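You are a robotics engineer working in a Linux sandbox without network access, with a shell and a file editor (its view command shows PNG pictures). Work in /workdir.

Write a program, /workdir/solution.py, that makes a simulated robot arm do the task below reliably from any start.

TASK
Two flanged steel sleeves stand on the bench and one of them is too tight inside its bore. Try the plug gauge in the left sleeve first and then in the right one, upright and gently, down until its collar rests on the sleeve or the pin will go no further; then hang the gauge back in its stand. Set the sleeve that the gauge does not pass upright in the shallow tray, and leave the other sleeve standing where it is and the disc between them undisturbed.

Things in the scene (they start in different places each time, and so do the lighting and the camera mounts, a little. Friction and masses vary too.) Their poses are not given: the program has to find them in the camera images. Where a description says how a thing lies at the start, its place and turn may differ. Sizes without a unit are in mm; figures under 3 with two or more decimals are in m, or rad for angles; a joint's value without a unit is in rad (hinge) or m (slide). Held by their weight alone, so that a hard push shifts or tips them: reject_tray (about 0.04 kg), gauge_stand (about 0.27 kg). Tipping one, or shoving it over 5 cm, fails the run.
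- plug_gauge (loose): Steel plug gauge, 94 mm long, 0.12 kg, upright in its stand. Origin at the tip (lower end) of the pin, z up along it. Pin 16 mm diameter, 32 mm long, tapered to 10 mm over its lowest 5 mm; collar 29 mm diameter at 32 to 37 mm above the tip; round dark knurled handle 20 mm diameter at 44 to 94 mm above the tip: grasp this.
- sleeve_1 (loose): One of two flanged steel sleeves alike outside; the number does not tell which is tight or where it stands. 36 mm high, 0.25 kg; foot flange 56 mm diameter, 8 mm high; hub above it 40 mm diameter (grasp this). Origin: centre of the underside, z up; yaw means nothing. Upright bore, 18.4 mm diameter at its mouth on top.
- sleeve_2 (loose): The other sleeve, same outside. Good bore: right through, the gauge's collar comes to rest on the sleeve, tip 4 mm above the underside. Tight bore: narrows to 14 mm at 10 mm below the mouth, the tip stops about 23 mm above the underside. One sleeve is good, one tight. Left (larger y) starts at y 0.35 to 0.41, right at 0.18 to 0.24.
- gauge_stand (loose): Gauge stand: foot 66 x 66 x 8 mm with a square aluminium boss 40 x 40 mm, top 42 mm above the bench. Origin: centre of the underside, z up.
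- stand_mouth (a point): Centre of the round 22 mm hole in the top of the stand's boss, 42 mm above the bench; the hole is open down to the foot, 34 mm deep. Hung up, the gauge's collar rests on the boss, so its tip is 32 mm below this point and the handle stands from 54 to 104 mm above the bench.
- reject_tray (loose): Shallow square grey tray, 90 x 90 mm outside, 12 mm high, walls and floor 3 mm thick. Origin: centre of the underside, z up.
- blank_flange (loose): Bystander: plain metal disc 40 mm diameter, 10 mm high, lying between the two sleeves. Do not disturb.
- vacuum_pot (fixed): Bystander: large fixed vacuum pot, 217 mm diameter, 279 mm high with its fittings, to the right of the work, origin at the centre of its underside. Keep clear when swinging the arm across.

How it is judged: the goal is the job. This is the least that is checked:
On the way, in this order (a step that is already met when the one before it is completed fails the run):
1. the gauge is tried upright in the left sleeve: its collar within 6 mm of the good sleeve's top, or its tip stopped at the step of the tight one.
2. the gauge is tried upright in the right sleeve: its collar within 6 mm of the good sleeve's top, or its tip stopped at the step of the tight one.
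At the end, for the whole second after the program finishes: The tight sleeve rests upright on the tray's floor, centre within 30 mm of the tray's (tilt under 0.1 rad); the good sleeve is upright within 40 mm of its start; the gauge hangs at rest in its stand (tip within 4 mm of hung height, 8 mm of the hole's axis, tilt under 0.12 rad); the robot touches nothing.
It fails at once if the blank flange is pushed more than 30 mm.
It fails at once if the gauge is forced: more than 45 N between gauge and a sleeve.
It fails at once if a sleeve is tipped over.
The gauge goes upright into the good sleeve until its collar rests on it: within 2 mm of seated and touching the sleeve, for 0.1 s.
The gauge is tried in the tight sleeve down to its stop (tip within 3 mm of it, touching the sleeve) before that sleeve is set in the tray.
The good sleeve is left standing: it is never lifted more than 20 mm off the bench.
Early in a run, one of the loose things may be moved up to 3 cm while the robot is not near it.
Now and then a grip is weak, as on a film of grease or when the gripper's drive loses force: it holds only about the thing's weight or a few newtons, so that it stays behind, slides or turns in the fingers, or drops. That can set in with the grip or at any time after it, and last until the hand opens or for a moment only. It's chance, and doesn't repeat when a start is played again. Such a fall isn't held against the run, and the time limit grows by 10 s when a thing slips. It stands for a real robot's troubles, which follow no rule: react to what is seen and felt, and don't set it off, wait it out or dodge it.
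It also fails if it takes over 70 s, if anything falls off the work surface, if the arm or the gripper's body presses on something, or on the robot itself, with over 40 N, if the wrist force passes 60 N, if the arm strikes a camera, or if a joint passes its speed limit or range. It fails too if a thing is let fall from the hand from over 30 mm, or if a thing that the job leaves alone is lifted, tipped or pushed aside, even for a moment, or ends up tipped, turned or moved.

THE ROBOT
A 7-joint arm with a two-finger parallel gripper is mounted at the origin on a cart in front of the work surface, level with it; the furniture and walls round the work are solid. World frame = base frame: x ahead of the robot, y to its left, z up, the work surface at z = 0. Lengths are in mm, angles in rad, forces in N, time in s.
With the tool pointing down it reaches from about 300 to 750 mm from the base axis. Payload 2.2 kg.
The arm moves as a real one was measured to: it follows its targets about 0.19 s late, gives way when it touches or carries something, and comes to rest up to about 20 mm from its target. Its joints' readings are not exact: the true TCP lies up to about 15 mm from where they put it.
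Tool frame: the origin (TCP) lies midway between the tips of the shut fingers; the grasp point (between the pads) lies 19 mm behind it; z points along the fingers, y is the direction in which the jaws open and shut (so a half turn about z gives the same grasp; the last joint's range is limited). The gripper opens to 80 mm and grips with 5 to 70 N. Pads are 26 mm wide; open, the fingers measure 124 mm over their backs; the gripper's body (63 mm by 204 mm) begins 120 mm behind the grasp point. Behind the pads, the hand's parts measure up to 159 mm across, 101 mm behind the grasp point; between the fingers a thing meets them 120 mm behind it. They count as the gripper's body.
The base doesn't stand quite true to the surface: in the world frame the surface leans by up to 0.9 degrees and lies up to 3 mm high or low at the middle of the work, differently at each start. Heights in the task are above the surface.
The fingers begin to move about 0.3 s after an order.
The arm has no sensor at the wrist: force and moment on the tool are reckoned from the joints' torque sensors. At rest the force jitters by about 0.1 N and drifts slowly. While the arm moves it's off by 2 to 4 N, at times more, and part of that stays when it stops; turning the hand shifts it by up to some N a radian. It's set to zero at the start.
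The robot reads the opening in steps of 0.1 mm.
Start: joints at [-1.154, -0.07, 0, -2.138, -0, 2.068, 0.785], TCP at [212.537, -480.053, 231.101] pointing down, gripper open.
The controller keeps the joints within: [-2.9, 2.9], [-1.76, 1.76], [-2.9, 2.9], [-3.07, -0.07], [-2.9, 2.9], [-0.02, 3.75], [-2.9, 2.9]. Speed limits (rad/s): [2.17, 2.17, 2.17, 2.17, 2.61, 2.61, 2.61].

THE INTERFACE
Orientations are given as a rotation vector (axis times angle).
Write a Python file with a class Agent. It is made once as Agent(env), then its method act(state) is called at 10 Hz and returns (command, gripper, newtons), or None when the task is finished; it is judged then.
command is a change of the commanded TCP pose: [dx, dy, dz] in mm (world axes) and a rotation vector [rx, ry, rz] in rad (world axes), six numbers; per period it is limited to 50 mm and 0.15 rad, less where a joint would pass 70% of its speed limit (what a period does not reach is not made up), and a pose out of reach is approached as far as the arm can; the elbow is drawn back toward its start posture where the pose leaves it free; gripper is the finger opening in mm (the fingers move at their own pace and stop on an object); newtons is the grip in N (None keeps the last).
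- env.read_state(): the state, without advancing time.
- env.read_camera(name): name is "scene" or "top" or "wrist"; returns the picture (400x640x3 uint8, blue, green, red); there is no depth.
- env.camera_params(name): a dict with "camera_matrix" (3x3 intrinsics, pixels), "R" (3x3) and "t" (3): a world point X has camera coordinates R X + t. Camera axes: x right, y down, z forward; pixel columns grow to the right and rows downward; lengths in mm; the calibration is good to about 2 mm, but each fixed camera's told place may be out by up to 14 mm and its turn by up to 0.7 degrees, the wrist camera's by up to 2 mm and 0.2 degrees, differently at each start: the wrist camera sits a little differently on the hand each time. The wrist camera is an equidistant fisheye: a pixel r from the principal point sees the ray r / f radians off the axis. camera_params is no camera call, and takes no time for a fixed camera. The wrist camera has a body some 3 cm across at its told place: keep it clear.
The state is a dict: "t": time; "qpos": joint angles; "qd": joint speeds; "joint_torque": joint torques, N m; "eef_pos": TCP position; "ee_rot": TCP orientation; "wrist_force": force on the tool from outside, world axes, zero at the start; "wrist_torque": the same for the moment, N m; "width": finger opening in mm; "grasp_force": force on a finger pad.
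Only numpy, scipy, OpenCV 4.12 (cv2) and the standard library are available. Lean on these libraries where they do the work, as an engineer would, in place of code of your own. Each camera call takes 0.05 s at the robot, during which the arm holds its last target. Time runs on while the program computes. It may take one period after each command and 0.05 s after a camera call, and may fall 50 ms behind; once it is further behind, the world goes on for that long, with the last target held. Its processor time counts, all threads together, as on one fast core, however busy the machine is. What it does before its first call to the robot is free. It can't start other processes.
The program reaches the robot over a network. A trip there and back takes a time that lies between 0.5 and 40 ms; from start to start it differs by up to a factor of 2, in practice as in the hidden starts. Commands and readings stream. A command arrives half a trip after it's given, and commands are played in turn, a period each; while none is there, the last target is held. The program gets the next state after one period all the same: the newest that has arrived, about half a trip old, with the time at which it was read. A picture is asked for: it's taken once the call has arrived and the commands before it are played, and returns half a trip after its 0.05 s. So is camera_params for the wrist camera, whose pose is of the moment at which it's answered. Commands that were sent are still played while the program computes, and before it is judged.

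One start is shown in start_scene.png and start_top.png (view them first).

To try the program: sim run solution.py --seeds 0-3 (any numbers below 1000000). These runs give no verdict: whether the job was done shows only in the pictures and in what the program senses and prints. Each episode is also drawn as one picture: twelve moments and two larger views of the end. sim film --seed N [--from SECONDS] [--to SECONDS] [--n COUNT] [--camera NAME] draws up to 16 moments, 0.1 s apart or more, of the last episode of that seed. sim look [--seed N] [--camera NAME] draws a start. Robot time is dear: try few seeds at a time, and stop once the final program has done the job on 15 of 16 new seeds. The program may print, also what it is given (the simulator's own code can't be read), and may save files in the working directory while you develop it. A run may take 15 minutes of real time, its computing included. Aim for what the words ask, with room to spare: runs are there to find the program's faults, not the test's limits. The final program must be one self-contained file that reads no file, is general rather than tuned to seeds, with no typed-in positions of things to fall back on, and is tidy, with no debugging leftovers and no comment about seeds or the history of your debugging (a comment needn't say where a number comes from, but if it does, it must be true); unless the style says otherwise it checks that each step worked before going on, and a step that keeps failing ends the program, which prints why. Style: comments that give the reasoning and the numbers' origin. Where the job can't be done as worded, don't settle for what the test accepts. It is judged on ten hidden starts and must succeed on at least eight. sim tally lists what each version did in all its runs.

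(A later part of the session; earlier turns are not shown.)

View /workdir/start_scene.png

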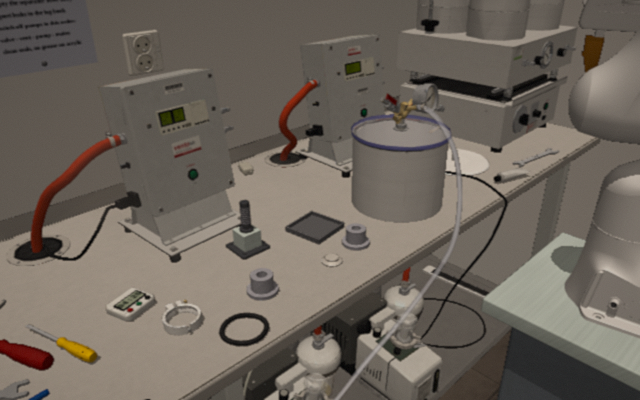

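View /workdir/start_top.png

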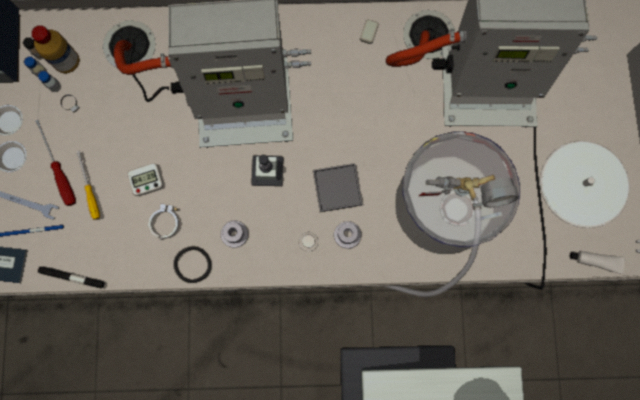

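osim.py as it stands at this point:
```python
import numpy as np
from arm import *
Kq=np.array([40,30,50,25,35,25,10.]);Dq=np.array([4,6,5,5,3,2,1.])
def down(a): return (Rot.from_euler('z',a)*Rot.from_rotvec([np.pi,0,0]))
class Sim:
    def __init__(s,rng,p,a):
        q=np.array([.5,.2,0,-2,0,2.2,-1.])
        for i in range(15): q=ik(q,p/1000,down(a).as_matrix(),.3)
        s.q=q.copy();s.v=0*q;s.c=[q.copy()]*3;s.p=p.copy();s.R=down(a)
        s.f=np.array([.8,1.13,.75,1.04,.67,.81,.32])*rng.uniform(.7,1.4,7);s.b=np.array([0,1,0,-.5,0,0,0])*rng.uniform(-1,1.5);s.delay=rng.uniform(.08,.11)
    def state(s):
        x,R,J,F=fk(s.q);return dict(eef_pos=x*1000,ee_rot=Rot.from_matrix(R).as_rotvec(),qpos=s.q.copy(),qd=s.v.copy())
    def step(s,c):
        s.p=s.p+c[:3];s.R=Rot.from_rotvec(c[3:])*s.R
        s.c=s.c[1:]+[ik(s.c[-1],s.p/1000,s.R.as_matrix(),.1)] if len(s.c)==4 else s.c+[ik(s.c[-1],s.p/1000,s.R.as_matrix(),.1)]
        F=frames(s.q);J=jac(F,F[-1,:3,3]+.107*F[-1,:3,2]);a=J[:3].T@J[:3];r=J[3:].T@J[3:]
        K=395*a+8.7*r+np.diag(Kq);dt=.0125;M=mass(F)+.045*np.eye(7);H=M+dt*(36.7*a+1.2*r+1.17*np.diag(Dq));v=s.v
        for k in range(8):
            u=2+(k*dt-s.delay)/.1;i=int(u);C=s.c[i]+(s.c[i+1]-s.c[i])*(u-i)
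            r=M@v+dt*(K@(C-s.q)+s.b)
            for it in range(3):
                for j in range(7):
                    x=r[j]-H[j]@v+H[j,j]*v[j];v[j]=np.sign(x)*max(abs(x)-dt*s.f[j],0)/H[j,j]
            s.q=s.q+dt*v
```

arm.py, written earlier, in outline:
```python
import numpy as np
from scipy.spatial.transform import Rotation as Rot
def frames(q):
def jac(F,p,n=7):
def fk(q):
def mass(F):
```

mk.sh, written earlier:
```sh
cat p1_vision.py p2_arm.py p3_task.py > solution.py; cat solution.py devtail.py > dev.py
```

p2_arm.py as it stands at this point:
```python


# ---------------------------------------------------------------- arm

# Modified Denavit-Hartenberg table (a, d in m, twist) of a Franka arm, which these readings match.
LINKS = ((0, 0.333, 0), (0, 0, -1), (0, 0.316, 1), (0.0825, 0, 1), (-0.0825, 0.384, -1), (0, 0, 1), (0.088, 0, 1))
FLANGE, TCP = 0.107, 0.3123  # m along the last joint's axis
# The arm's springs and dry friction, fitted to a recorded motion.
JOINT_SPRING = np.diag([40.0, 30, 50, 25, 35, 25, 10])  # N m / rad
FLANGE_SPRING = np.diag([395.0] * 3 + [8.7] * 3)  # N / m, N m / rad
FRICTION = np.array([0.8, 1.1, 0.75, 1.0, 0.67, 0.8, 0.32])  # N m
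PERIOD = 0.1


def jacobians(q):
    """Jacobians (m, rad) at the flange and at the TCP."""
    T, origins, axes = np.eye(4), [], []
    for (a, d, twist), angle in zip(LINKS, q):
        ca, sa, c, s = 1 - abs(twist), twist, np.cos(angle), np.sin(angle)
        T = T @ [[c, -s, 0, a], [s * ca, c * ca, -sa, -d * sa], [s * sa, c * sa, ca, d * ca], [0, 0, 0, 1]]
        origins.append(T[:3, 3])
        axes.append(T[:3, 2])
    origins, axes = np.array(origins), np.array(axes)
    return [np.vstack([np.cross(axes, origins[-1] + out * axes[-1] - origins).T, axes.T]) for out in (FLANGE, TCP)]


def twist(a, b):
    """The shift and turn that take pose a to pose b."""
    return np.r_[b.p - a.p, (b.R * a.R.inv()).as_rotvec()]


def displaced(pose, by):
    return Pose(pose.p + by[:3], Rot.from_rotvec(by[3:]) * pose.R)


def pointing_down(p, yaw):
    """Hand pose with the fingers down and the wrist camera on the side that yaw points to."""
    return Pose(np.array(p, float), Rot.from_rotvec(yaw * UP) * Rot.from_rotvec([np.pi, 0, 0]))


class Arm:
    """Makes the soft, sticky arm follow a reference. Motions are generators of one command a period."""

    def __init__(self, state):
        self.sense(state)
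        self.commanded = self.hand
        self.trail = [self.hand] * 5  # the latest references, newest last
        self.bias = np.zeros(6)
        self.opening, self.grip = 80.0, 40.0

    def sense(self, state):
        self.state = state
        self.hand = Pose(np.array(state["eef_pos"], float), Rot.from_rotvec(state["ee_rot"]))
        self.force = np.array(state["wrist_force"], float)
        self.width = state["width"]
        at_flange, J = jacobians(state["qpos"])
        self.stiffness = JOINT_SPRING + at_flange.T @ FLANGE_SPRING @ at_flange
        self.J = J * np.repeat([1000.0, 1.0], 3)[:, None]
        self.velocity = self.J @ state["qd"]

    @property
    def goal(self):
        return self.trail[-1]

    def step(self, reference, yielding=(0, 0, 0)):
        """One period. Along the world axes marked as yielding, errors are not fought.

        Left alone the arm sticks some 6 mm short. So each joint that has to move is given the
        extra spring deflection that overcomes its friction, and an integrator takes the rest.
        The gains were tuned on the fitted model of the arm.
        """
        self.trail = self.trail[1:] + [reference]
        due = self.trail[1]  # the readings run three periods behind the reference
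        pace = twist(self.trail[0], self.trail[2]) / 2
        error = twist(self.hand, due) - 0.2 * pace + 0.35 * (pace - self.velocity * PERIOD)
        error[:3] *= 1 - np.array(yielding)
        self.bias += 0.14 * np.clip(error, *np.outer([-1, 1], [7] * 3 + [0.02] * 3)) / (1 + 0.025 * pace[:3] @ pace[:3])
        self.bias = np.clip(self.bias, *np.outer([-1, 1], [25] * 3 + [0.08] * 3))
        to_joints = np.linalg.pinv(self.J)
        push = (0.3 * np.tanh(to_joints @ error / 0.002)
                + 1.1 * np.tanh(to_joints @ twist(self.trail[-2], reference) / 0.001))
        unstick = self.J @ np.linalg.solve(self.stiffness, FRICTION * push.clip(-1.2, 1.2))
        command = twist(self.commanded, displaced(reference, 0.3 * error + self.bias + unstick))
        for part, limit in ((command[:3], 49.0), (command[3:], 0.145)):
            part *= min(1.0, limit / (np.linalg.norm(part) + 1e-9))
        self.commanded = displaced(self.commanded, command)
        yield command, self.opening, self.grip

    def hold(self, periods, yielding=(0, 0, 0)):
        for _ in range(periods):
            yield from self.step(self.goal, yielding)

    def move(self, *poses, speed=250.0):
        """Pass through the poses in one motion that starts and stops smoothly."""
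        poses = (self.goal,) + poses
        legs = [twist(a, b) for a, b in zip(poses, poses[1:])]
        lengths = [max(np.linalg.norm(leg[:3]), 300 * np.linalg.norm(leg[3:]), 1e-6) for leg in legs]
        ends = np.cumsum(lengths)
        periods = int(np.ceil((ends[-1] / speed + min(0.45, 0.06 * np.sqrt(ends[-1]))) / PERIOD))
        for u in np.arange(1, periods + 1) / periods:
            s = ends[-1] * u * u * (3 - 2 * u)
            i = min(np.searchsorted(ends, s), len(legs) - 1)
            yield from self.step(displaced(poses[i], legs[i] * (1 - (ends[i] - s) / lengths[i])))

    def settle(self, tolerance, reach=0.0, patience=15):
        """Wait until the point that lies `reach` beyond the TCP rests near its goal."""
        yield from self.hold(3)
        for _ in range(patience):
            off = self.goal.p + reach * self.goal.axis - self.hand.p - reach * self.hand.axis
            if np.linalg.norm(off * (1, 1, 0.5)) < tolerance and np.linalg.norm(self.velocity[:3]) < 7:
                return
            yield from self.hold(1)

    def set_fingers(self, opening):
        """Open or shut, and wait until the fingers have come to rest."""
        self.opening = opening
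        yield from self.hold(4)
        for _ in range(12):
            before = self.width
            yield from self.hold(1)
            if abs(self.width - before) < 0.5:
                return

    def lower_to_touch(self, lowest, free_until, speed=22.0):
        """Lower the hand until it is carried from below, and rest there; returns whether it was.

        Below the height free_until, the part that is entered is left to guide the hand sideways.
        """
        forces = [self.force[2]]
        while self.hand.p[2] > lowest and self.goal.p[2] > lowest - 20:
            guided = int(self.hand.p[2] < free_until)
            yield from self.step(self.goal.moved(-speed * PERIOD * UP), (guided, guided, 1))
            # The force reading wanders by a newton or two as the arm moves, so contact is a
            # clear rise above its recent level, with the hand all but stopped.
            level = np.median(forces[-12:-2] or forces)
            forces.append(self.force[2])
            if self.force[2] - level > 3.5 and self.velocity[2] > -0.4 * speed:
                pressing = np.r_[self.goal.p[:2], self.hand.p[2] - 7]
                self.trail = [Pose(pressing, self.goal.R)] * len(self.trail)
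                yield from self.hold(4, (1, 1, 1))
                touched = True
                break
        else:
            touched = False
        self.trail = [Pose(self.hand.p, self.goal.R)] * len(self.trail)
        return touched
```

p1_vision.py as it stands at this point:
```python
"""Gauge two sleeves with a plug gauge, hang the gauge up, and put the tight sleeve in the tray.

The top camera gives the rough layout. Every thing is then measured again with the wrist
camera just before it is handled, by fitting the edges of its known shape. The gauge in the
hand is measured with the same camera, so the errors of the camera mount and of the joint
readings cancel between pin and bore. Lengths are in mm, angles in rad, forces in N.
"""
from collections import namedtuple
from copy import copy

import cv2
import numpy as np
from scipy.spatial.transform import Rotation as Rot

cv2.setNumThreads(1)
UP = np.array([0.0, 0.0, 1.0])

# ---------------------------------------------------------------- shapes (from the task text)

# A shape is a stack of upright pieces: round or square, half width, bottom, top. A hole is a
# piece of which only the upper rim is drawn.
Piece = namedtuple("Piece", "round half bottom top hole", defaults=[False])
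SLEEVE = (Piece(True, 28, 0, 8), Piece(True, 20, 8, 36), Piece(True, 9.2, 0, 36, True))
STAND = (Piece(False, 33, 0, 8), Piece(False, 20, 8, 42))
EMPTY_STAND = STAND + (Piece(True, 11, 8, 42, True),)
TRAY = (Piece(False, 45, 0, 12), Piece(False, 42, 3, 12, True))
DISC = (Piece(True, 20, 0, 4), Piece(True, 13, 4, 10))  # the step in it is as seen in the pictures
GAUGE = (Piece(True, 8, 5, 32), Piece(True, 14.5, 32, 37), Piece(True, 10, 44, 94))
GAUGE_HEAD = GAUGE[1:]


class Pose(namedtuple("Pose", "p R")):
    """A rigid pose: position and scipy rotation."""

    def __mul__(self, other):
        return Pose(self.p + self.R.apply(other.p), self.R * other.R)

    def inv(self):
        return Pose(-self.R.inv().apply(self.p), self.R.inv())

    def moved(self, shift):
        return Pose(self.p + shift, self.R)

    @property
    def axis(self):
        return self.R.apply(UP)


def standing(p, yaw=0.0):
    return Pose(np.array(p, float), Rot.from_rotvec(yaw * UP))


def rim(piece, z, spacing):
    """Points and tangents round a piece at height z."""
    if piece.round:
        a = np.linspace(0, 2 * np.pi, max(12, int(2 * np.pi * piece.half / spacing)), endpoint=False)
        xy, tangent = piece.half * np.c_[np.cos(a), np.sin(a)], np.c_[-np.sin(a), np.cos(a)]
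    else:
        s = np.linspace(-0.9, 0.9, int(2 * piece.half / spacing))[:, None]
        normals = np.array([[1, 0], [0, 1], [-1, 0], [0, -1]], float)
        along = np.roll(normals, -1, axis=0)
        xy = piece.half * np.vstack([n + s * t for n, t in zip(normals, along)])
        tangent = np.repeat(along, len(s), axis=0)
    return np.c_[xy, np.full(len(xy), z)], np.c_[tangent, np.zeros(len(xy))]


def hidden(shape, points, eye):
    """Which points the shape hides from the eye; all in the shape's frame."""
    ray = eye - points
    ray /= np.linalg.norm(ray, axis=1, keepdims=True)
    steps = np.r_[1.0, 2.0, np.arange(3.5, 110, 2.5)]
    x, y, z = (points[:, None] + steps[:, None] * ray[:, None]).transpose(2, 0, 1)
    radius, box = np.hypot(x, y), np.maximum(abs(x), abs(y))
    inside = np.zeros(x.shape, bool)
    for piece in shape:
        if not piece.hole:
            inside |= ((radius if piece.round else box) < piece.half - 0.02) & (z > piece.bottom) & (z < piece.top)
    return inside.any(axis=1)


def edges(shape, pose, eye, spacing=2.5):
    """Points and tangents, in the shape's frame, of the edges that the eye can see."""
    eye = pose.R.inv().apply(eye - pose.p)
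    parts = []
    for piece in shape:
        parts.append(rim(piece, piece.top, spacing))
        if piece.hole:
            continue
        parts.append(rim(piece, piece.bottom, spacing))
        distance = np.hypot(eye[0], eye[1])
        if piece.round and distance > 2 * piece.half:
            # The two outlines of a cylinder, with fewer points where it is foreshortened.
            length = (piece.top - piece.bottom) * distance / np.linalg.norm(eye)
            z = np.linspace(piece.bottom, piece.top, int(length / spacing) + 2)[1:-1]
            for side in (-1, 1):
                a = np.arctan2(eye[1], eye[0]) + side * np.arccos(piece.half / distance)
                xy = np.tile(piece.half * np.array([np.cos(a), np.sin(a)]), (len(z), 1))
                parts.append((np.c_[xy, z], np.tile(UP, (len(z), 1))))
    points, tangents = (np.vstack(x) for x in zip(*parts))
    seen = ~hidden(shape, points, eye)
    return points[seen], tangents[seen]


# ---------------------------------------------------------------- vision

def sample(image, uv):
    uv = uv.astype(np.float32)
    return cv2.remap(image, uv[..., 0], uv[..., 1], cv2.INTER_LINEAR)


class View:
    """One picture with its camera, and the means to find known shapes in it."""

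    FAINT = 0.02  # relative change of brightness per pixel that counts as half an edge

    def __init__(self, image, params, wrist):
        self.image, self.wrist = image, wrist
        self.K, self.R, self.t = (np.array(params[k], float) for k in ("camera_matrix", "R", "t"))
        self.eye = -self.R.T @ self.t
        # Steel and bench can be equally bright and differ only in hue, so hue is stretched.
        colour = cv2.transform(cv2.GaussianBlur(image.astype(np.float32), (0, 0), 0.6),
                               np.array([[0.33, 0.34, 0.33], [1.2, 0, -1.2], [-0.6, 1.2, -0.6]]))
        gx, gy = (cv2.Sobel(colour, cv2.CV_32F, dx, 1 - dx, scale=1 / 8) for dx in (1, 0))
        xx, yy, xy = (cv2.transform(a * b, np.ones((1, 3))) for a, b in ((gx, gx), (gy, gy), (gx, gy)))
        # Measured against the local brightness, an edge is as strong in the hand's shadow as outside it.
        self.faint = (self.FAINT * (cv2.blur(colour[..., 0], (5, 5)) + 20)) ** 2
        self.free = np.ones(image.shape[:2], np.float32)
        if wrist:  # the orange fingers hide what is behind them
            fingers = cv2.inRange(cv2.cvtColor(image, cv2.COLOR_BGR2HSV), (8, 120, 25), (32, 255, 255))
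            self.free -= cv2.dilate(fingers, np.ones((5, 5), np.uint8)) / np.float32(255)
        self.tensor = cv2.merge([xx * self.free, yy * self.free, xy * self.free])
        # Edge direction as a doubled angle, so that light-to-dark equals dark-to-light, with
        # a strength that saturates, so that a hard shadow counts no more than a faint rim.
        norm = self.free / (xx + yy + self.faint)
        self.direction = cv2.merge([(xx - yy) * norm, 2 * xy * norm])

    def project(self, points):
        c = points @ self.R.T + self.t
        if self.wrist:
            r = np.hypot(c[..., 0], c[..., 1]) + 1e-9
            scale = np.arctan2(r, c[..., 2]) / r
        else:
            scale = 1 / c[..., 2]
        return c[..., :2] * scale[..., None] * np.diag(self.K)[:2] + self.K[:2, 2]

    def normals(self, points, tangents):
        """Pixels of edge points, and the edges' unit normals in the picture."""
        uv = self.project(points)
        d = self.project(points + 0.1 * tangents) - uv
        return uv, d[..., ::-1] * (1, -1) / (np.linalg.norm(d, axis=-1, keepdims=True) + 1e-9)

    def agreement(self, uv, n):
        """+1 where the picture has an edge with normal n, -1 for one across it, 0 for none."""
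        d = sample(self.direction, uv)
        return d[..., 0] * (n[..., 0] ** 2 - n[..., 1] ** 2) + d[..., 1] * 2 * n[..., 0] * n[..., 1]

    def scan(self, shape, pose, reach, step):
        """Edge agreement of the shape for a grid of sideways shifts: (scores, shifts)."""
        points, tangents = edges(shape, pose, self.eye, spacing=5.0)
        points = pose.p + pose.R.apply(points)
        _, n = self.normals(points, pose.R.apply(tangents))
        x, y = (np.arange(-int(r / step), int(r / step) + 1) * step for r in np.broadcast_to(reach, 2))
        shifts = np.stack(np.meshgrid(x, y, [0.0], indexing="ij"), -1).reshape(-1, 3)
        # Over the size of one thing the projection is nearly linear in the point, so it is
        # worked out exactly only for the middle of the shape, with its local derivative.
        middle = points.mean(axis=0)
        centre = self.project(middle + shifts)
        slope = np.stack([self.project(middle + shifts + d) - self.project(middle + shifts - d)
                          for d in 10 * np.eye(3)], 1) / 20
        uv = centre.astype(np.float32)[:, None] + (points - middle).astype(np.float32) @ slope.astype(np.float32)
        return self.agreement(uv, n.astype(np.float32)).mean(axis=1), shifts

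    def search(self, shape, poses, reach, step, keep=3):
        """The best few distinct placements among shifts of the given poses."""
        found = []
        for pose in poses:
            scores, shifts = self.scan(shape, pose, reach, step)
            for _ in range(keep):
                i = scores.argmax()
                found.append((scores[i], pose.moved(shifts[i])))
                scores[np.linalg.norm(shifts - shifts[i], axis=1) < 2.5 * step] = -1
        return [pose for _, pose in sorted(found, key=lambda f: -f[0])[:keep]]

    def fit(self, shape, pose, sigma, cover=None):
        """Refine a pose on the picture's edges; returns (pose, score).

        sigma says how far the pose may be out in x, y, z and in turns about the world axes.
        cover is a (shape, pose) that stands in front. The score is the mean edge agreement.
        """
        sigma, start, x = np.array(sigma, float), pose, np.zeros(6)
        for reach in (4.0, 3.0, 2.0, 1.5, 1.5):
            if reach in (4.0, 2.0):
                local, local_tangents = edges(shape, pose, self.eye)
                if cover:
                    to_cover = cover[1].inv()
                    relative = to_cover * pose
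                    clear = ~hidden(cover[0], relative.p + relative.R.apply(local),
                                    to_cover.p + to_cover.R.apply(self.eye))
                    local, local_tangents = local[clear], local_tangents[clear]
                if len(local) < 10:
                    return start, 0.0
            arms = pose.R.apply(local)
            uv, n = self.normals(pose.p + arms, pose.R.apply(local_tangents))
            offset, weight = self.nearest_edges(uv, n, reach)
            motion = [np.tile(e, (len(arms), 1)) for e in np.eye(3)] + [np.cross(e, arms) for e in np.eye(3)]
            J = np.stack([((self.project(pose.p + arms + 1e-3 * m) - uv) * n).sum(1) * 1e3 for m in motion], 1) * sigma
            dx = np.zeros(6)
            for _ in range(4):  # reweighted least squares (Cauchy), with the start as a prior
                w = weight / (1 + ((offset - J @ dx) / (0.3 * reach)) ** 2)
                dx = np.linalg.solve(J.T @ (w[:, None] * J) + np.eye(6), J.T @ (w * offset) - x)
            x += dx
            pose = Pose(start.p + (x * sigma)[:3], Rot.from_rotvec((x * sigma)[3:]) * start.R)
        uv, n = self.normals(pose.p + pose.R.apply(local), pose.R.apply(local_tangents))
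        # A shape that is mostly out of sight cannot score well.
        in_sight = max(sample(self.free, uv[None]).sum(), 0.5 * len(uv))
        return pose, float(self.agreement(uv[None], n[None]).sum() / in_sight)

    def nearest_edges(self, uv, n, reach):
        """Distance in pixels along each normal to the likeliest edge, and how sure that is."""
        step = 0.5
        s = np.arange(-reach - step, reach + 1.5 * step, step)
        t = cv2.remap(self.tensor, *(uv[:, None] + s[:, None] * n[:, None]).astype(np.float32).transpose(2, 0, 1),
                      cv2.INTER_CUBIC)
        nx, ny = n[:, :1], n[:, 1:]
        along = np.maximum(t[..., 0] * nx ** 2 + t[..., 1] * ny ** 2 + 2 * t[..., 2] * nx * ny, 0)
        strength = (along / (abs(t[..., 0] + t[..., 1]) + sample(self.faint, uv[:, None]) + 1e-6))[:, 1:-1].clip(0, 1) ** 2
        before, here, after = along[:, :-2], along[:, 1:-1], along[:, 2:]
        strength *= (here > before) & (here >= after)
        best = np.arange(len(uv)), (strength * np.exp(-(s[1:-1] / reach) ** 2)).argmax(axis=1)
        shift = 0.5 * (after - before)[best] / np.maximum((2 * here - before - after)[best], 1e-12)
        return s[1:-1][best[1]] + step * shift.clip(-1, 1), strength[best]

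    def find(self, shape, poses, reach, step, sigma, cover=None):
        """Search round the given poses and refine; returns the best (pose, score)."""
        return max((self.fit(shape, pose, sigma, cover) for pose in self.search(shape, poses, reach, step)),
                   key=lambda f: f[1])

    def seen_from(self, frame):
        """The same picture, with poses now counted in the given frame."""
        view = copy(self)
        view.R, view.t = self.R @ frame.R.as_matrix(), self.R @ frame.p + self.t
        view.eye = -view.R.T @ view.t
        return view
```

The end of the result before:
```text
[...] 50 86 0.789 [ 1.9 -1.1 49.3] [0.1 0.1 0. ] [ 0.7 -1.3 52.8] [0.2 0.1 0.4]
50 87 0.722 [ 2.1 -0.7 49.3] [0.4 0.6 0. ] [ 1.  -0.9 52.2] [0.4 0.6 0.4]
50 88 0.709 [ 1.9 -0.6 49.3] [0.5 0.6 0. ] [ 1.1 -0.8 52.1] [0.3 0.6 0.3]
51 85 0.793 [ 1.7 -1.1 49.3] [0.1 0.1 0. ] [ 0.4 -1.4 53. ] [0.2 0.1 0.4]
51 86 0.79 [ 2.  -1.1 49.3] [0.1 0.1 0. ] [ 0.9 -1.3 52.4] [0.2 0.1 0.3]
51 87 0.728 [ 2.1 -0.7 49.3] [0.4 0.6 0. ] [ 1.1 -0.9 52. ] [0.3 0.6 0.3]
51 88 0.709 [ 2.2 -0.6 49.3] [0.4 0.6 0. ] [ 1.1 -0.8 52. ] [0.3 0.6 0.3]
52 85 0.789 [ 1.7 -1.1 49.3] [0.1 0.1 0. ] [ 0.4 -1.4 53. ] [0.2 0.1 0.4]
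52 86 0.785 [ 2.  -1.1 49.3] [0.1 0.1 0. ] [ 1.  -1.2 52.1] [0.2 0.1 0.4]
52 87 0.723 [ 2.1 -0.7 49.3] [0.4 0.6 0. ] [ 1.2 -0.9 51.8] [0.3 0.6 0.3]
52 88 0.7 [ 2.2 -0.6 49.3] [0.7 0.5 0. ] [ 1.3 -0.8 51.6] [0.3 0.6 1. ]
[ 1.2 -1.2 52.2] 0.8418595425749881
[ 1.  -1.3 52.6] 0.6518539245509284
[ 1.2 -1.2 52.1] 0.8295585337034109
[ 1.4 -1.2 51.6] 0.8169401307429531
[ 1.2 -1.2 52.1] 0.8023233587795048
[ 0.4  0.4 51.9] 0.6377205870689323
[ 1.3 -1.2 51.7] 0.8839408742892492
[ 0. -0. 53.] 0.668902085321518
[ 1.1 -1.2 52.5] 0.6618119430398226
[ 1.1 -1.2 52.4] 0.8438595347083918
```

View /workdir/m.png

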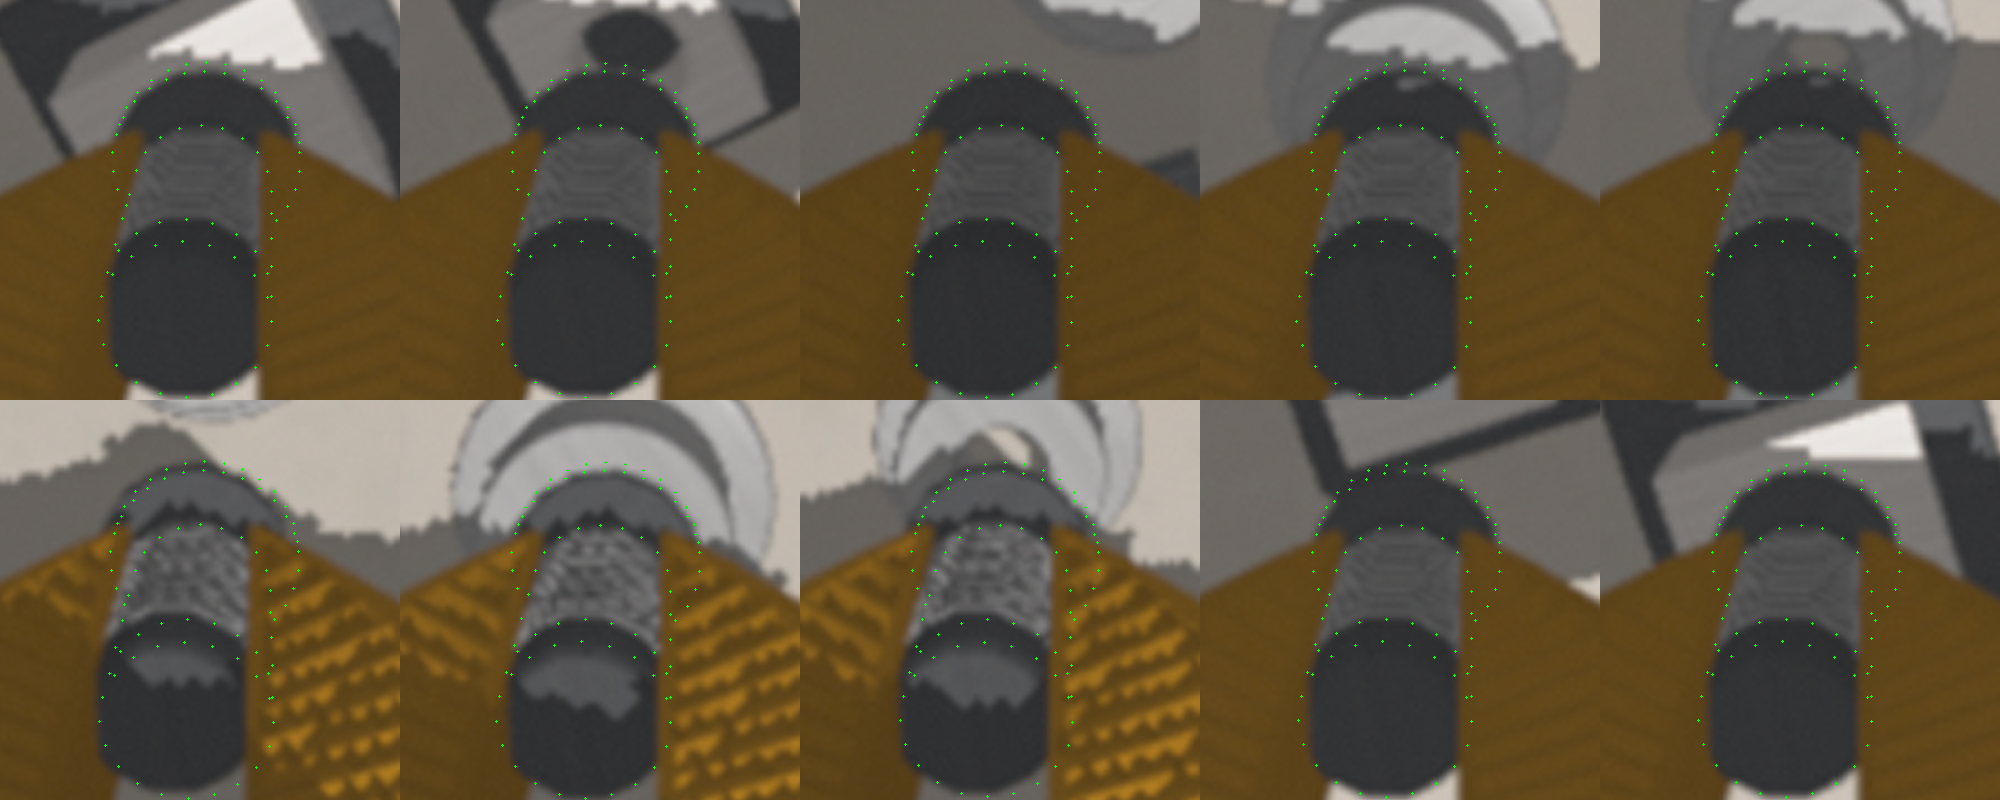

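```bash
cd /workdir; sleep 420; cat tune.out
```

```text
[1.395 2.134 1.2   2.412 3.297]
[1.2104, 0.6603, 0.0953, 4.7432, 0.0345, 0.3735, 0.0013, 1.8531, 0.4178, 1.216, 0.0] [0.963 1.436 1.397 3.151 3.652]
[1.0741, 0.5241, 0.1596, 7.8443, 0.036, 0.3391, 0.0041, 1.2883, 0.6707, 1.0192, 1.1261] [0.845 1.207 0.773 3.673 2.203]
```

```bash
cd /workdir; python3 - <<'E'
s=open('p2_arm.py').read()
a=s.index("        self.trail = self.trail[1:] + [reference]");b=s.index("        for part, limit in")
s=s[:a]+'''        self.trail = self.trail[1:] + [reference]
        due = self.trail[1]  # the readings run three periods behind the reference
        pace = twist(self.trail[0], self.trail[2]) / 2
        error = twist(self.hand, due) - 0.1 * pace + 0.5 * (pace - self.velocity * PERIOD)
        error[:3] *= 1 - np.array(yielding)
        gain = 0.14 / (1 + 0.036 * pace[:3] @ pace[:3])  # no winding up during fast moves
        self.bias = clipped(self.bias + gain * clipped(error, 7, 0.02), 25, 0.08)
        to_joints = np.linalg.pinv(self.J)
        push = (0.34 * np.tanh(to_joints @ error / 0.004)
                + 1.3 * np.tanh(to_joints @ twist(self.trail[-2], reference) / 0.001)).clip(-1, 1)
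        self.dither = -self.dither
        unstick = self.J @ np.linalg.solve(self.stiffness, FRICTION * (push + self.dither * DITHER))
        command = twist(self.commanded, displaced(reference, 0.6 * error + self.bias + unstick))
'''+s[b:]
s=s.replace('''        The gains were tuned on the fitted model of the arm.''','''        For fine work a dither of that size keeps the joints loose; it's too quick for the arm
        to follow. The gains were tuned on the fitted model of the arm.''')
s=s.replace("PERIOD = 0.1\n","DITHER = 1.1 * np.array([1, 1, 1, -1, 1, 1, 1])  # in units of that friction\nPERIOD = 0.1\n")
s=s.replace("        self.bias = np.zeros(6)\n","        self.bias = np.zeros(6)\n        self.dither = 0  # 0 is off; otherwise its sign alternates\n")
s=s.replace('''def pointing_down''','''def clipped(six, shift, turn):
    limits = np.repeat([shift, turn], 3)
    return np.clip(six, -limits, limits)


def pointing_down''')
a=s.index("    def settle");b=s.index("    def set_fingers")
s=s[:a]+'''    def settle(self, tolerance, reach=0.0, patience=15):
        """Wait until the point that lies `reach` beyond the TCP rests near its goal."""
        yield from self.hold(2)
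        for _ in range(patience):
            before = self.hand.p
            yield from self.hold(1)
            off = self.goal.p + reach * self.goal.axis - self.hand.p - reach * self.hand.axis
            if np.linalg.norm(off * (1, 1, 0.5)) < tolerance and np.linalg.norm(self.hand.p - before) < min(tolerance, 1.5):
                return

'''+s[b:]
a=s.index("    def lower_to_touch")
s=s[:a]+'''    def stay(self):
        """Drop the rest of a motion, and any pressing, and stand where the hand is."""
        self.dither = 0
        self.trail = [Pose(self.hand.p, self.goal.R)] * len(self.trail)

    def lower_to_touch(self, lowest, guided_below=-np.inf, speed=24.0):
        """Lower the hand until it is carried from below, and rest there; returns whether it was.

        Under the height guided_below, the bore that is entered is left to guide the hand.
        """
        forces, heights = [self.force[2]] * 2, [self.hand.p[2]] * 2
        while self.hand.p[2] > lowest and self.goal.p[2] > lowest - 25:
            guided = int(self.hand.p[2] < guided_below)
            self.dither *= 1 - guided
            yield from self.step(self.goal.moved(-speed * PERIOD * UP), (guided, guided, 1))
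            # The force reading wanders by a newton or two as the arm moves, so contact is a clear
            # rise above its recent level, with the hand all but stopped. Two periods are taken
            # together because of the dither.
            forces.append(self.force[2])
            heights.append(self.hand.p[2])
            rise = np.mean(forces[-2:]) - np.mean(forces[-12:-4] or forces[:2])
            if rise > 3.5 and heights[-3] - heights[-1] < speed * PERIOD:
                self.dither = 0
                self.trail = [Pose(np.r_[self.goal.p[:2], self.hand.p[2] - 9], self.goal.R)] * len(self.trail)
                yield from self.hold(3, (1, 1, 1))
                self.stay()
                return True
        self.stay()
        return False
'''
open('p2_arm.py','w').write(s)
s=open('p1_vision.py').read()
s=s.replace('''GAUGE = (Piece(True, 8, 5, 32), Piece(True, 14.5, 32, 37), Piece(True, 10, 44, 94))
''','''# The handle is drawn as its pale knurled band and dark cap, and the collar without its lower
# edge, because those are the edges that the pictures show.
GAUGE = (Piece(True, 8, 5, 32), Piece(True, 14.5, 35, 37), Piece(True, 10, 49, 86), Piece(True, 10, 86, 94))
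''')
open('p1_vision.py','w').write(s)
E
cat > tune2.py <<'E'
from osim import Sim
from p1_vision import *
exec(open('p2_arm.py').read())
def trial(seed,d):
    rng=np.random.default_rng(seed);rp=lambda:np.array([rng.uniform(400,580),rng.uniform(180,410),110]);p0=rp();p1=rp();a0=rng.uniform(1.9,3);a1=a0+rng.uniform(-.4,.4)
    S=Sim(rng,p0,a0);S.b+=np.array([0,1,0,-1,0,-.2,0])*rng.uniform(0,1);k=[0]
    st=lambda:dict(S.state(),t=k[0]/10,wrist_force=np.zeros(3),width=0)
    A=Arm(st());E=[]
    def go(g,rec=False):
        for c,_,_ in g:
            S.step(c);k[0]+=1;A.sense(st())
            if rec:E.append(np.linalg.norm((A.hand.p+50*A.hand.axis-A.goal.p)[:2]))
    go(A.move(pointing_down(p1,a1)));go(A.settle(8));v=np.linalg.norm(A.velocity[:3]);A.dither=d
    go(A.move(pointing_down(p1+[30*np.cos(a1)+rng.normal()*6,30*np.sin(a1)+rng.normal()*6,-13],a1),speed=120));t=k[0];go(A.settle(1.,50));t=k[0]-t
    for i in range(10): go(A.step(A.goal.moved(-2.4*UP),(0,0,1)),i>=4)
    return np.sqrt(np.mean(np.square(E))),max(E),t/10,v
for d in (0,1):
    r=np.array([trial(s,d) for s in range(30)]);print(r.mean(0),r.max(0))
E
python3 tune2.py
```

```text
[1.16413713 1.70161741 1.39333333 4.59547488] [ 2.00444755  3.43204872  1.7        16.32530924]
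[0.82626815 1.18547896 0.81       4.59547488] [ 1.92218923  2.16049131  1.6        16.32530924]
```

```bash
cd /workdir; cat > p3_task.py <<'E'


# ---------------------------------------------------------------- the job

SEATED, STOPPED, MOUTH = 4.0, 23.0, 36.0  # the tip above a sleeve's underside: good, tight, on the rim
HUNG, STAND_TOP = 10.0, 42.0  # the tip of the hung gauge and the stand's top, above its underside
TRAY_FLOOR = 3.0
STAND_WITH_GAUGE = STAND + tuple(p._replace(bottom=p.bottom + HUNG, top=p.top + HUNG) for p in GAUGE_HEAD)
GAUGE_HOLD = 50.0  # TCP above the tip: puts the grasp point on the middle of the handle
SLEEVE_HOLD = 14.0  # TCP above the underside: 6 mm clear of the flange
GAUGE_CARRY = 56.0  # the tip in transit, 14 mm over the stand
SLEEVE_CARRY = 23.0  # the underside in transit, 11 mm over the tray's wall
OVERHEAD = 140.0  # the empty fingers in transit, 36 mm over the hung gauge
FOUND = 0.45  # least edge score that counts as seeing a thing
# The hand's body (63 x 204) and camera in plan, and the limits of the cell that they keep to:
# the tall instruments at the back of the bench and the vacuum pot on the right.
HAND_OUTLINE = np.array([[32, 102], [-32, 102], [32, -102], [-32, -102], [86, 24], [86, -24]])
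CELL_BACK, CELL_RIGHT = 655.0, 95.0
RADIUS = {"stand": 30, "left": 22, "right": 22}  # in plan, of what reaches up to the fingers
SQUARE_TURNS = np.arange(6) * np.pi / 12

# What is held: its shape and thickness, and its pose in the hand's frame.
Grip = namedtuple("Grip", "shape thickness pose")


class Setback(Exception):
    """A step did not work, but may when it is tried again."""


class Failure(Exception):
    """The job cannot be finished."""


def yaw_of(pose):
    x = pose.R.apply([1, 0, 0])
    return np.arctan2(x[1], x[0])


class Agent:
    def __init__(self, env):
        self.env = env
        self.arm = None
        self.mount = None  # the wrist camera's parameters in the hand's frame
        self.things = {}  # latest pose of each thing that stands on the bench
        self.held = None  # a Grip
        self.slipped = False  # whether the held thing has moved since it was grasped
        self.holder = "stand"  # where the gauge was last put in or taken from
        self.yaw = 0.75 * np.pi  # of the hand
        self.job = self.run()

    def act(self, state):
        if self.arm is None:
            self.arm = Arm(state)
        self.arm.sense(state)
        try:
            # The soft pads give about 3 mm; fingers that close further have lost their load.
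            if self.held and self.arm.width < self.held.thickness - 8:
                self.held = None
                self.arm.stay()
                return self.job.throw(Setback("the load has left the fingers"))
            return next(self.job)
        except Failure as why:
            print("Giving up:", why)
        except StopIteration:
            pass
        return None

    def run(self):
        self.survey()
        yield from self.swing_in()
        yield from self.persist(self.register)
        for _ in range(2):
            passes = {}
            for side in ("left", "right"):
                passes[side] = yield from self.persist(self.try_sleeve, side)
            if passes["left"] != passes["right"]:
                break
        yield from self.persist(self.hang_gauge)
        if passes["left"] == passes["right"]:
            raise Failure("both sleeves gauge alike")
        tight = "right" if passes["left"] else "left"
        yield from self.persist(self.look_at, "tray", TRAY, OVERHEAD)
        yield from self.persist(self.reject, tight)
        print(f"Done: the {tight} sleeve is tight and stands in the tray.")

    def persist(self, step, *args):
        for _ in range(4):
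            try:
                return (yield from step(*args))
            except Setback as why:
                print(f"{self.arm.state['t']:.1f} s, {step.__name__}: {why}")
        raise Failure(f"{step.__name__} keeps failing")

    # ---- seeing

    def survey(self):
        """Rough layout from the top camera, whose told pose may put things some 30 mm out."""
        wrist = self.env.camera_params("wrist")
        hand, R = self.arm.hand, np.array(wrist["R"])
        self.mount = dict(wrist, R=R @ hand.R.as_matrix(), t=R @ hand.p + wrist["t"])
        top = View(self.env.read_camera("top"), self.env.camera_params("top"), wrist=False)
        # Searched: the arm's reach over the bench, and in y the sleeves' ranges with that error added.
        for name, shape, y, spread in (("left", SLEEVE, 380, 65), ("right", SLEEVE, 210, 65),
                                       ("stand", STAND_WITH_GAUGE, 295, 175), ("tray", TRAY, 295, 175)):
            turns, step = ([0], 2.5) if shape[0].round else (SQUARE_TURNS, 4.0)
            pose, score = top.find(shape, [standing((500, y, 0), a) for a in turns], (170, spread), step,
                                   (10, 10, 0, 0, 0, 0.1))
            if score < FOUND:
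                raise Failure(f"the top camera does not show the {name} (score {score:.2f})")
            self.things[name] = pose

    def register(self):
        """Shift the top camera's layout to where the wrist camera sees the stand."""
        before = self.things["stand"].p
        yield from self.look_at("stand", STAND_WITH_GAUGE, OVERHEAD, reach=75, unsure_height=10)
        shift = self.things["stand"].p - before
        for name in ("left", "right", "tray"):
            self.things[name] = self.things[name].moved(shift)

    def picture(self):
        """A wrist picture, with poses in the world's frame."""
        view = View(self.env.read_camera("wrist"), self.mount, wrist=True)
        self.arm.sense(self.env.read_state())
        return view.seen_from(self.arm.hand.inv())

    def measure(self, view, name, shape, reach, unsure_height=1.0):
        """Find a thing near where it was last seen.

        Its apparent size gives its height only to some 4 mm, since rims look thinner in the light
        than in shadow. So that is weighed against the bench's height as known so far.
        """
        last = self.things[name]
        cover = (self.held.shape, self.arm.hand * self.held.pose) if self.held else None
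        for turns in ([[0]] if shape[0].round else [[0], SQUARE_TURNS]):
            guesses = [standing(last.p, yaw_of(last) + a) for a in turns]
            pose, score = view.find(shape, guesses, reach, 2.5, (10, 10, unsure_height, 0, 0, 0.1), cover)
            if score >= FOUND + 0.2:
                break
        if score < FOUND:
            raise Setback(f"cannot see the {name} (score {score:.2f})")
        self.things[name] = pose

    def viewpoint(self, p, height):
        """The hand stands 30 mm back from a thing, so that neither fingers nor gauge hide it."""
        self.choose_yaw(p)
        return pointing_down(p - 30 * np.array([np.cos(self.yaw), np.sin(self.yaw), 0]) + height * UP, self.yaw)

    def look_at(self, name, shape, height, reach=50, unsure_height=1.0):
        """Measure a thing from close by; if it has been moved far, again from the right place."""
        for _ in range(3):
            expected = self.things[name].p
            yield from self.travel(self.viewpoint(expected, height))
            yield from self.arm.settle(8)
            view = self.picture()
            if self.held:
                self.check_grip(view)
            self.measure(view, name, shape, reach, unsure_height)
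            if np.linalg.norm(self.things[name].p - expected) < 25:
                break
        return view

    def check_grip(self, view):
        """See that the load sits in the fingers as it did, or else find how it sits now."""
        view, (shape, _, pose) = view.seen_from(self.arm.hand), self.held
        seen, score = view.fit(shape, pose, (1, 0.5, 3, 0, 0, 0))
        if score > FOUND + 0.1 and np.linalg.norm(seen.p - pose.p) < 3.5:
            return
        # Between flat pads it can slide, and turn about the grasp point.
        pivot = np.array([0, 0, -19.0])
        turns = [Rot.from_rotvec([0, a, 0]) for a in np.arange(-3, 4) * 0.1]
        guesses = [Pose(pivot + turn.apply(pose.p + slide * UP - pivot), turn * pose.R)
                   for turn in turns for slide in range(-15, 45, 3)]
        other, other_score = view.find(shape, guesses, (4.5, 0), 1.5, (2, 0.5, 3, 0, 0.04, 0))
        if other_score > max(FOUND, score - 0.02):
            change = twist(pose, other)
            self.slipped |= np.linalg.norm(change[:3]) > 5 or np.linalg.norm(change[3:]) > 0.06
            self.held = self.held._replace(pose=other)
            print("slip", self.arm.state["t"], change.round(2), score, other_score)

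    # ---- moving

    def swing_in(self):
        """From the start to the work, 60 mm above the 279 mm of the vacuum pot."""
        start, end = self.arm.hand, self.viewpoint(self.things["stand"].p, OVERHEAD)
        turn = self.yaw - yaw_of(start)
        self.arm.opening = 64.0
        yield from self.arm.move(
            pointing_down(np.r_[0.9 * start.p[:2], 300], yaw_of(start) + 0.1 * turn),
            pointing_down((360, -200, 345), yaw_of(start) + 0.4 * turn),
            pointing_down((400, 130, 345), yaw_of(start) + 0.8 * turn),
            pointing_down((0.5 * (end.p[0] + 420), max(end.p[1], 220), 260), self.yaw), end, speed=420)

    def choose_yaw(self, p, avoid=()):
        """Turn the hand as little as keeps its body in the cell and its open fingers off the named things."""
        def cost(yaw):
            c, s = np.cos(yaw), np.sin(yaw)
            body = p[:2] + HAND_OUTLINE @ [[c, s], [-s, c]]
            outside = max(body[:, 0].max() - CELL_BACK, 0) + max(CELL_RIGHT - body[:, 1].min(), 0)
            fingers = p[:2] + np.outer([-45, 45], [-s, c])
            gaps = [np.linalg.norm(fingers - self.things[n].p[:2], axis=1).min() - RADIUS[n] for n in avoid]
            return outside + sum(2 * max(28 - gap, 0) for gap in gaps) + 5 * abs(yaw - self.yaw)
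        self.yaw = min(np.radians(np.arange(70, 211, 5)), key=cost)

    def hand_for(self, p):
        """The hand pose that holds the load upright with its origin at p."""
        hand, load = pointing_down(p, self.yaw), self.held.pose
        R = Rot.align_vectors([UP], [hand.R.apply(load.axis)])[0] * hand.R
        return Pose(p - R.apply(load.p), R)

    def rise_to(self, z):
        if z > self.arm.goal.p[2] + 1:
            yield from self.arm.move(self.arm.goal.moved((z - self.arm.goal.p[2]) * UP), speed=150)

    def travel(self, pose):
        """Go to a pose, upward first."""
        if pose.p[2] > self.arm.goal.p[2] + 10:
            yield from self.rise_to(pose.p[2])
        yield from self.arm.move(pose)

    def align(self, *poses, tolerance, reach=0.0):
        """Move and settle precisely. The dither is left on for what follows."""
        self.arm.dither = 1
        yield from self.arm.move(*poses, speed=130)
        yield from self.arm.settle(tolerance, reach)

    def grasp(self, shape, thickness, pose):
        """Shut the fingers on the thing at the given pose."""
        self.arm.dither = 0
        load = self.arm.hand.inv() * pose
        yield from self.arm.set_fingers(0.0)
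        if abs(self.arm.width - (thickness - 2)) > 4:
            raise Setback(f"the fingers shut to {self.arm.width:.0f} mm, not on the {thickness} mm expected")
        # The pads centre the thing and square it to their faces; the rest stays as it was.
        axis = load.axis * (1, 0, 1)
        load = Pose(load.p * (1, 0, 1), Rot.align_vectors([axis], [load.axis])[0] * load.R)
        seen, _ = self.picture().seen_from(self.arm.hand).fit(shape, load, (1, 2, 0.3, 0, 0, 0))
        self.held, self.slipped = Grip(shape, thickness, load.moved((0, seen.p[1], 0))), False

    def release(self, opening):
        self.held = None
        yield from self.arm.set_fingers(opening)

    # ---- the gauge

    def find_gauge(self):
        """Look for the gauge where it was last put in or taken from."""
        arm, base = self.arm, self.things[self.holder].p
        arm.opening = 64.0
        yield from self.travel(self.viewpoint(base, OVERHEAD + 15 * (self.holder != "stand")))
        yield from arm.settle(12)
        view = self.picture()
        if self.holder == "stand":
            self.measure(view, "stand", STAND_WITH_GAUGE, 40)
            guesses = [self.things["stand"].moved(HUNG * UP)]
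        else:  # in the tight bore it can lean
            leans = [Rot.from_rotvec([x, y, 0]) for x in (-0.1, -0.05, 0, 0.05, 0.1) for y in (-0.1, -0.05, 0, 0.05, 0.1)]
            guesses = [standing(base + SEATED * UP)] + [Pose(base + STOPPED * UP, lean) for lean in leans]
        gauge, score = view.find(GAUGE_HEAD, guesses, 4.5, 1.5, (2, 2, 0.3, 0.02, 0.02, 0))
        if score < FOUND:
            raise Setback(f"cannot see the gauge (score {score:.2f})")
        return gauge

    def grasp_gauge(self, gauge):
        """Take the standing gauge by its handle, with the fingers along it."""
        lean = Rot.align_vectors([gauge.axis], [UP])[0]
        hand = Pose(gauge.p + GAUGE_HOLD * gauge.axis, lean * pointing_down(gauge.p, self.yaw).R)
        above = [hand.moved(55 * gauge.axis)] if self.arm.goal.p[2] > hand.p[2] + 55 else []
        yield from self.align(*above, hand, tolerance=1.5)
        yield from self.grasp(GAUGE_HEAD, 20, gauge)

    def draw_gauge(self):
        """Have the gauge firmly in the hand, clear of its holder."""
        arm = self.arm
        if not self.held:
            yield from self.grasp_gauge((yield from self.find_gauge()))
        elif self.slipped:  # it rests in its holder, so it can be let go and taken afresh
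            gauge = arm.hand * self.held.pose
            yield from self.release(45.0)
            yield from self.grasp_gauge(gauge)
        base = self.things[self.holder].p
        yield from self.rise_to(base[2] + GAUGE_CARRY + self.held.pose.p[2])
        yield from arm.hold(2)
        self.check_grip(self.picture())
        if self.slipped:
            yield from arm.lower_to_touch(base[2] + self.held.pose.p[2] - 4, np.inf)
            self.check_grip(self.picture())
            raise Setback("the gauge slides in the fingers")

    def insert(self, name, shape, mouth, deepest):
        """Lower the gauge into a bore until it rests; returns the tip's height over the part's underside."""
        arm = self.arm
        yield from self.draw_gauge()
        yield from self.look_at(name, shape, GAUGE_CARRY + self.held.pose.p[2])
        base = self.things[name].p
        over = self.hand_for(base + (mouth + 9) * UP)
        yield from self.align(over, tolerance=1.0, reach=self.held.pose.p[2])
        self.holder = name
        at_mouth = over.p[2] - 9
        touched = yield from arm.lower_to_touch(at_mouth - mouth + deepest - 8, guided_below=at_mouth - 5)
        self.check_grip(self.picture())
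        height = (arm.hand * self.held.pose).p[2] - base[2]
        print(name, round(height, 1), self.held.pose.p.round(1))
        if height > mouth - 6:
            self.slipped = False  # it must not be let go here
            raise Setback("the pin stopped on the rim")
        if not touched and not self.slipped:
            raise Setback("the gauge met nothing")
        return height

    def try_sleeve(self, side):
        """Returns whether the gauge passes."""
        height = yield from self.insert(side, SLEEVE, MOUTH, SEATED)
        print(f"The tip stops {height:.0f} mm above the underside of the {side} sleeve.")
        passes = height < (SEATED + STOPPED) / 2
        # Touch tells the sleeve's own height better than the picture did.
        self.things[side] = self.things[side].moved((height - (SEATED if passes else STOPPED)) * UP)
        return passes

    def hang_gauge(self):
        height = yield from self.insert("stand", EMPTY_STAND, STAND_TOP, HUNG)
        if height > HUNG + 8:
            raise Setback("the gauge does not go down in its stand")
        yield from self.release(50.0)
        yield from self.rise_to(self.things["stand"].p[2] + OVERHEAD)
        yield from self.arm.hold(2)
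        _, score = self.picture().find(GAUGE_HEAD, [self.things["stand"].moved(HUNG * UP)], 4.5, 1.5, (2, 2, 1, 0.02, 0.02, 0))
        if score < FOUND:
            raise Setback("the gauge is not seen hanging in its stand")

    # ---- the sleeve

    def way_round(self, start, end, avoid):
        """The corner point of a short way that keeps the hand (45 mm in radius) off the named things."""
        corners = np.stack(np.meshgrid(np.arange(380, 561, 15), np.arange(175, 431, 15)), -1).reshape(-1, 2)
        corners = np.vstack([(start[:2] + end[:2]) / 2, corners])
        u = np.linspace(0, 1, 20)[:, None, None]
        ways = np.vstack([p[:2] + u * (corners - p[:2]) for p in (start, end)])
        cost = np.linalg.norm(corners - start[:2], axis=1) + np.linalg.norm(corners - end[:2], axis=1)
        for name in avoid:
            distance = np.linalg.norm(ways - self.things[name].p[:2], axis=2).min(axis=0)
            cost += 30 * np.maximum(RADIUS[name] + 45 + 12 - distance, 0)
        return np.r_[corners[cost.argmin()], max(start[2], end[2])]

    def reject(self, side):
        """Set a sleeve in the tray. It is carried low, so that it lands upright should it slip."""
        arm, tray = self.arm, self.things["tray"].p
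        avoid = ("stand", "left" if side == "right" else "right")
        self.held, arm.opening = None, 66.0
        yield from self.look_at(side, SLEEVE, OVERHEAD - 10)
        sleeve = self.things[side]
        self.choose_yaw(sleeve.p, avoid)
        hand = pointing_down(sleeve.p + SLEEVE_HOLD * UP, self.yaw)
        yield from arm.move(hand.moved(105 * UP), hand.moved(35 * UP), speed=200)
        yield from self.align(hand, tolerance=1.5)
        yield from self.grasp(SLEEVE, 40, sleeve)
        try:
            yield from self.rise_to(hand.p[2] + SLEEVE_CARRY)
            yield from arm.hold(2)
            self.check_grip(self.picture())
            if self.slipped:
                yield from arm.lower_to_touch(hand.p[2] - 5)
                yield from self.release(66.0)
                raise Setback("the sleeve slides in the fingers")
            start_yaw = self.yaw
            self.choose_yaw(tray, avoid)
            over = self.hand_for(tray + SLEEVE_CARRY * UP)
            corner = pointing_down(self.way_round(arm.goal.p, over.p, avoid), (start_yaw + self.yaw) / 2)
            yield from arm.move(corner, over, speed=200)
            yield from arm.settle(4)
            yield from arm.lower_to_touch(over.p[2] - SLEEVE_CARRY - 8)
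            yield from self.release(60.0)
        finally:
            self.things[side] = standing(np.r_[arm.hand.p[:2], sleeve.p[2]])
        yield from self.rise_to(tray[2] + 90)
        yield from arm.settle(8)
        view = self.picture()
        self.measure(view, side, SLEEVE, 20, unsure_height=3)
        if np.linalg.norm(self.things[side].p[:2] - tray[:2]) > 14:  # the floor is 28 mm wider than the flange
            raise Setback("the sleeve is not on the tray's floor")
E
sh mk.sh; sim run dev.py --seeds 1-4
```

```text
seed 1: ran (43.26 s, 0.62 s of it while the program computed)
  peaks (forces smoothed over 0.04 s; joint_speed as a share of its limit): {'wrist_N': 5.53, 'joint_speed': 0.6}
  printed:
    left 4.9 [-0.8 -2.6 48.8]
    The tip stops 5 mm above the underside of the left sleeve.
    right 22.4 [-0.8 -2.6 48.8]
    The tip stops 22 mm above the underside of the right sleeve.
    stand 10.5 [-0.8 -2.6 48.8]
    slip 36.8167 [ 2.45 -0.44 -4.25  0.   -0.   -0.  ] 0.8182604425320708 0.8191208779294012
    Done: the right sleeve is tight and stands in the tray.
    /workdir/d/run_17992184872.pkl
seed 2: ran (31.6 s, 0.97 s of it while the program computed)
  peaks (forces smoothed over 0.04 s; joint_speed as a share of its limit): {'wrist_N': 6.91, 'joint_speed': 0.55}
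  printed:
    slip 10.4833 [ 5.63 -0.79 -9.85  0.   -0.01  0.  ] 0.5990495985791281 0.7841762399345619
    left 28.5 [ 4.9 -0.1 39.2]
    The tip stops 29 mm above the underside of the left sleeve.
    slip 16.2917 [14.5   0.18 29.27 -0.    0.14  0.  ] 0.5088805690413478 0.5513091451830835
    slip 17.975 [-10.91   0.39  34.2   -0.    -0.11  -0.  ] 0.3808875010514117 0.5266427104884893
    18.0 s, try_sleeve: the gauge slides in the fingers
    20.8 s, try_sleeve: the fingers shut to 37 mm, not on the 20 mm expected
    25.8 s, try_sleeve: the fingers shut to 13 mm, not on the 20 mm expected
    30.3 s, try_sleeve: the fingers shut to 12 mm, not on the 20 mm expected
    Giving up: try_sleeve keeps failing
    /workdir/d/run_17992184939.pkl
seed 3: ran (67.73 s, 1.59 s of it while the program computed)
  peaks (forces smoothed over 0.04 s; joint_speed as a share of its limit): {'wrist_N': 6.25, 'joint_speed': 0.55}
  printed:
    slip 11.0667 [ 1.550e+00 -3.700e-01  1.079e+01  0.000e+00 -1.000e-02 -0.000e+00] 0.04787462046497497 0.8581651680132872
    left -1.6 [ 1.  -1.8 59.6]
    The tip stops -2 mm above the underside of the left sleeve.
    right 13.5 [-1.5 -1.7 51.7]
    The tip stops 14 mm above the underside of the right sleeve.
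    stand 4.7 [-1.5 -1.7 51.7]
    slip 39.4167 [ 3.39 -0.49 -7.68  0.   -0.    0.  ] 0.6198786027166228 0.6794241897448154
    41.8 s, reject: the sleeve slides in the fingers
    slip 47.7583 [ 3.3  -0.52 -6.97  0.    0.   -0.  ] 0.5613463388005736 0.6718233359153931
    50.0 s, reject: the sleeve slides in the fingers
    slip 56.025 [ 3.08 -0.37 -7.86 -0.   -0.03 -0.  ] 0.5932922102621276 0.6468834021751966
    58.3 s, reject: the sleeve slides in the fingers
    slip 64.0833 [ 4.16 -0.53 -6.81  0.   -0.   -0.  ] 0.5118767848594744 0.6899820407454985
    66.4 s, reject: the sleeve slides in the fingers
    Giving up: reject keeps failing
    /workdir/d/run_17992185469.pkl
seed 4: ran (1.84 s, 0.47 s of it while the program computed)
  peaks (forces smoothed over 0.04 s; joint_speed as a share of its limit): {'wrist_N': 0.1, 'joint_speed': 0.0}
  printed:
    Giving up: the top camera does not show the stand (score 0.43)
    /workdir/d/run_17992184145.pkl
seed 1 drawn, picture: /workdir/pics/film_7_1.png
seed 2 drawn, picture: /workdir/pics/film_7_2.png
seed 3 drawn, picture: /workdir/pics/film_7_3.png
4 run
```

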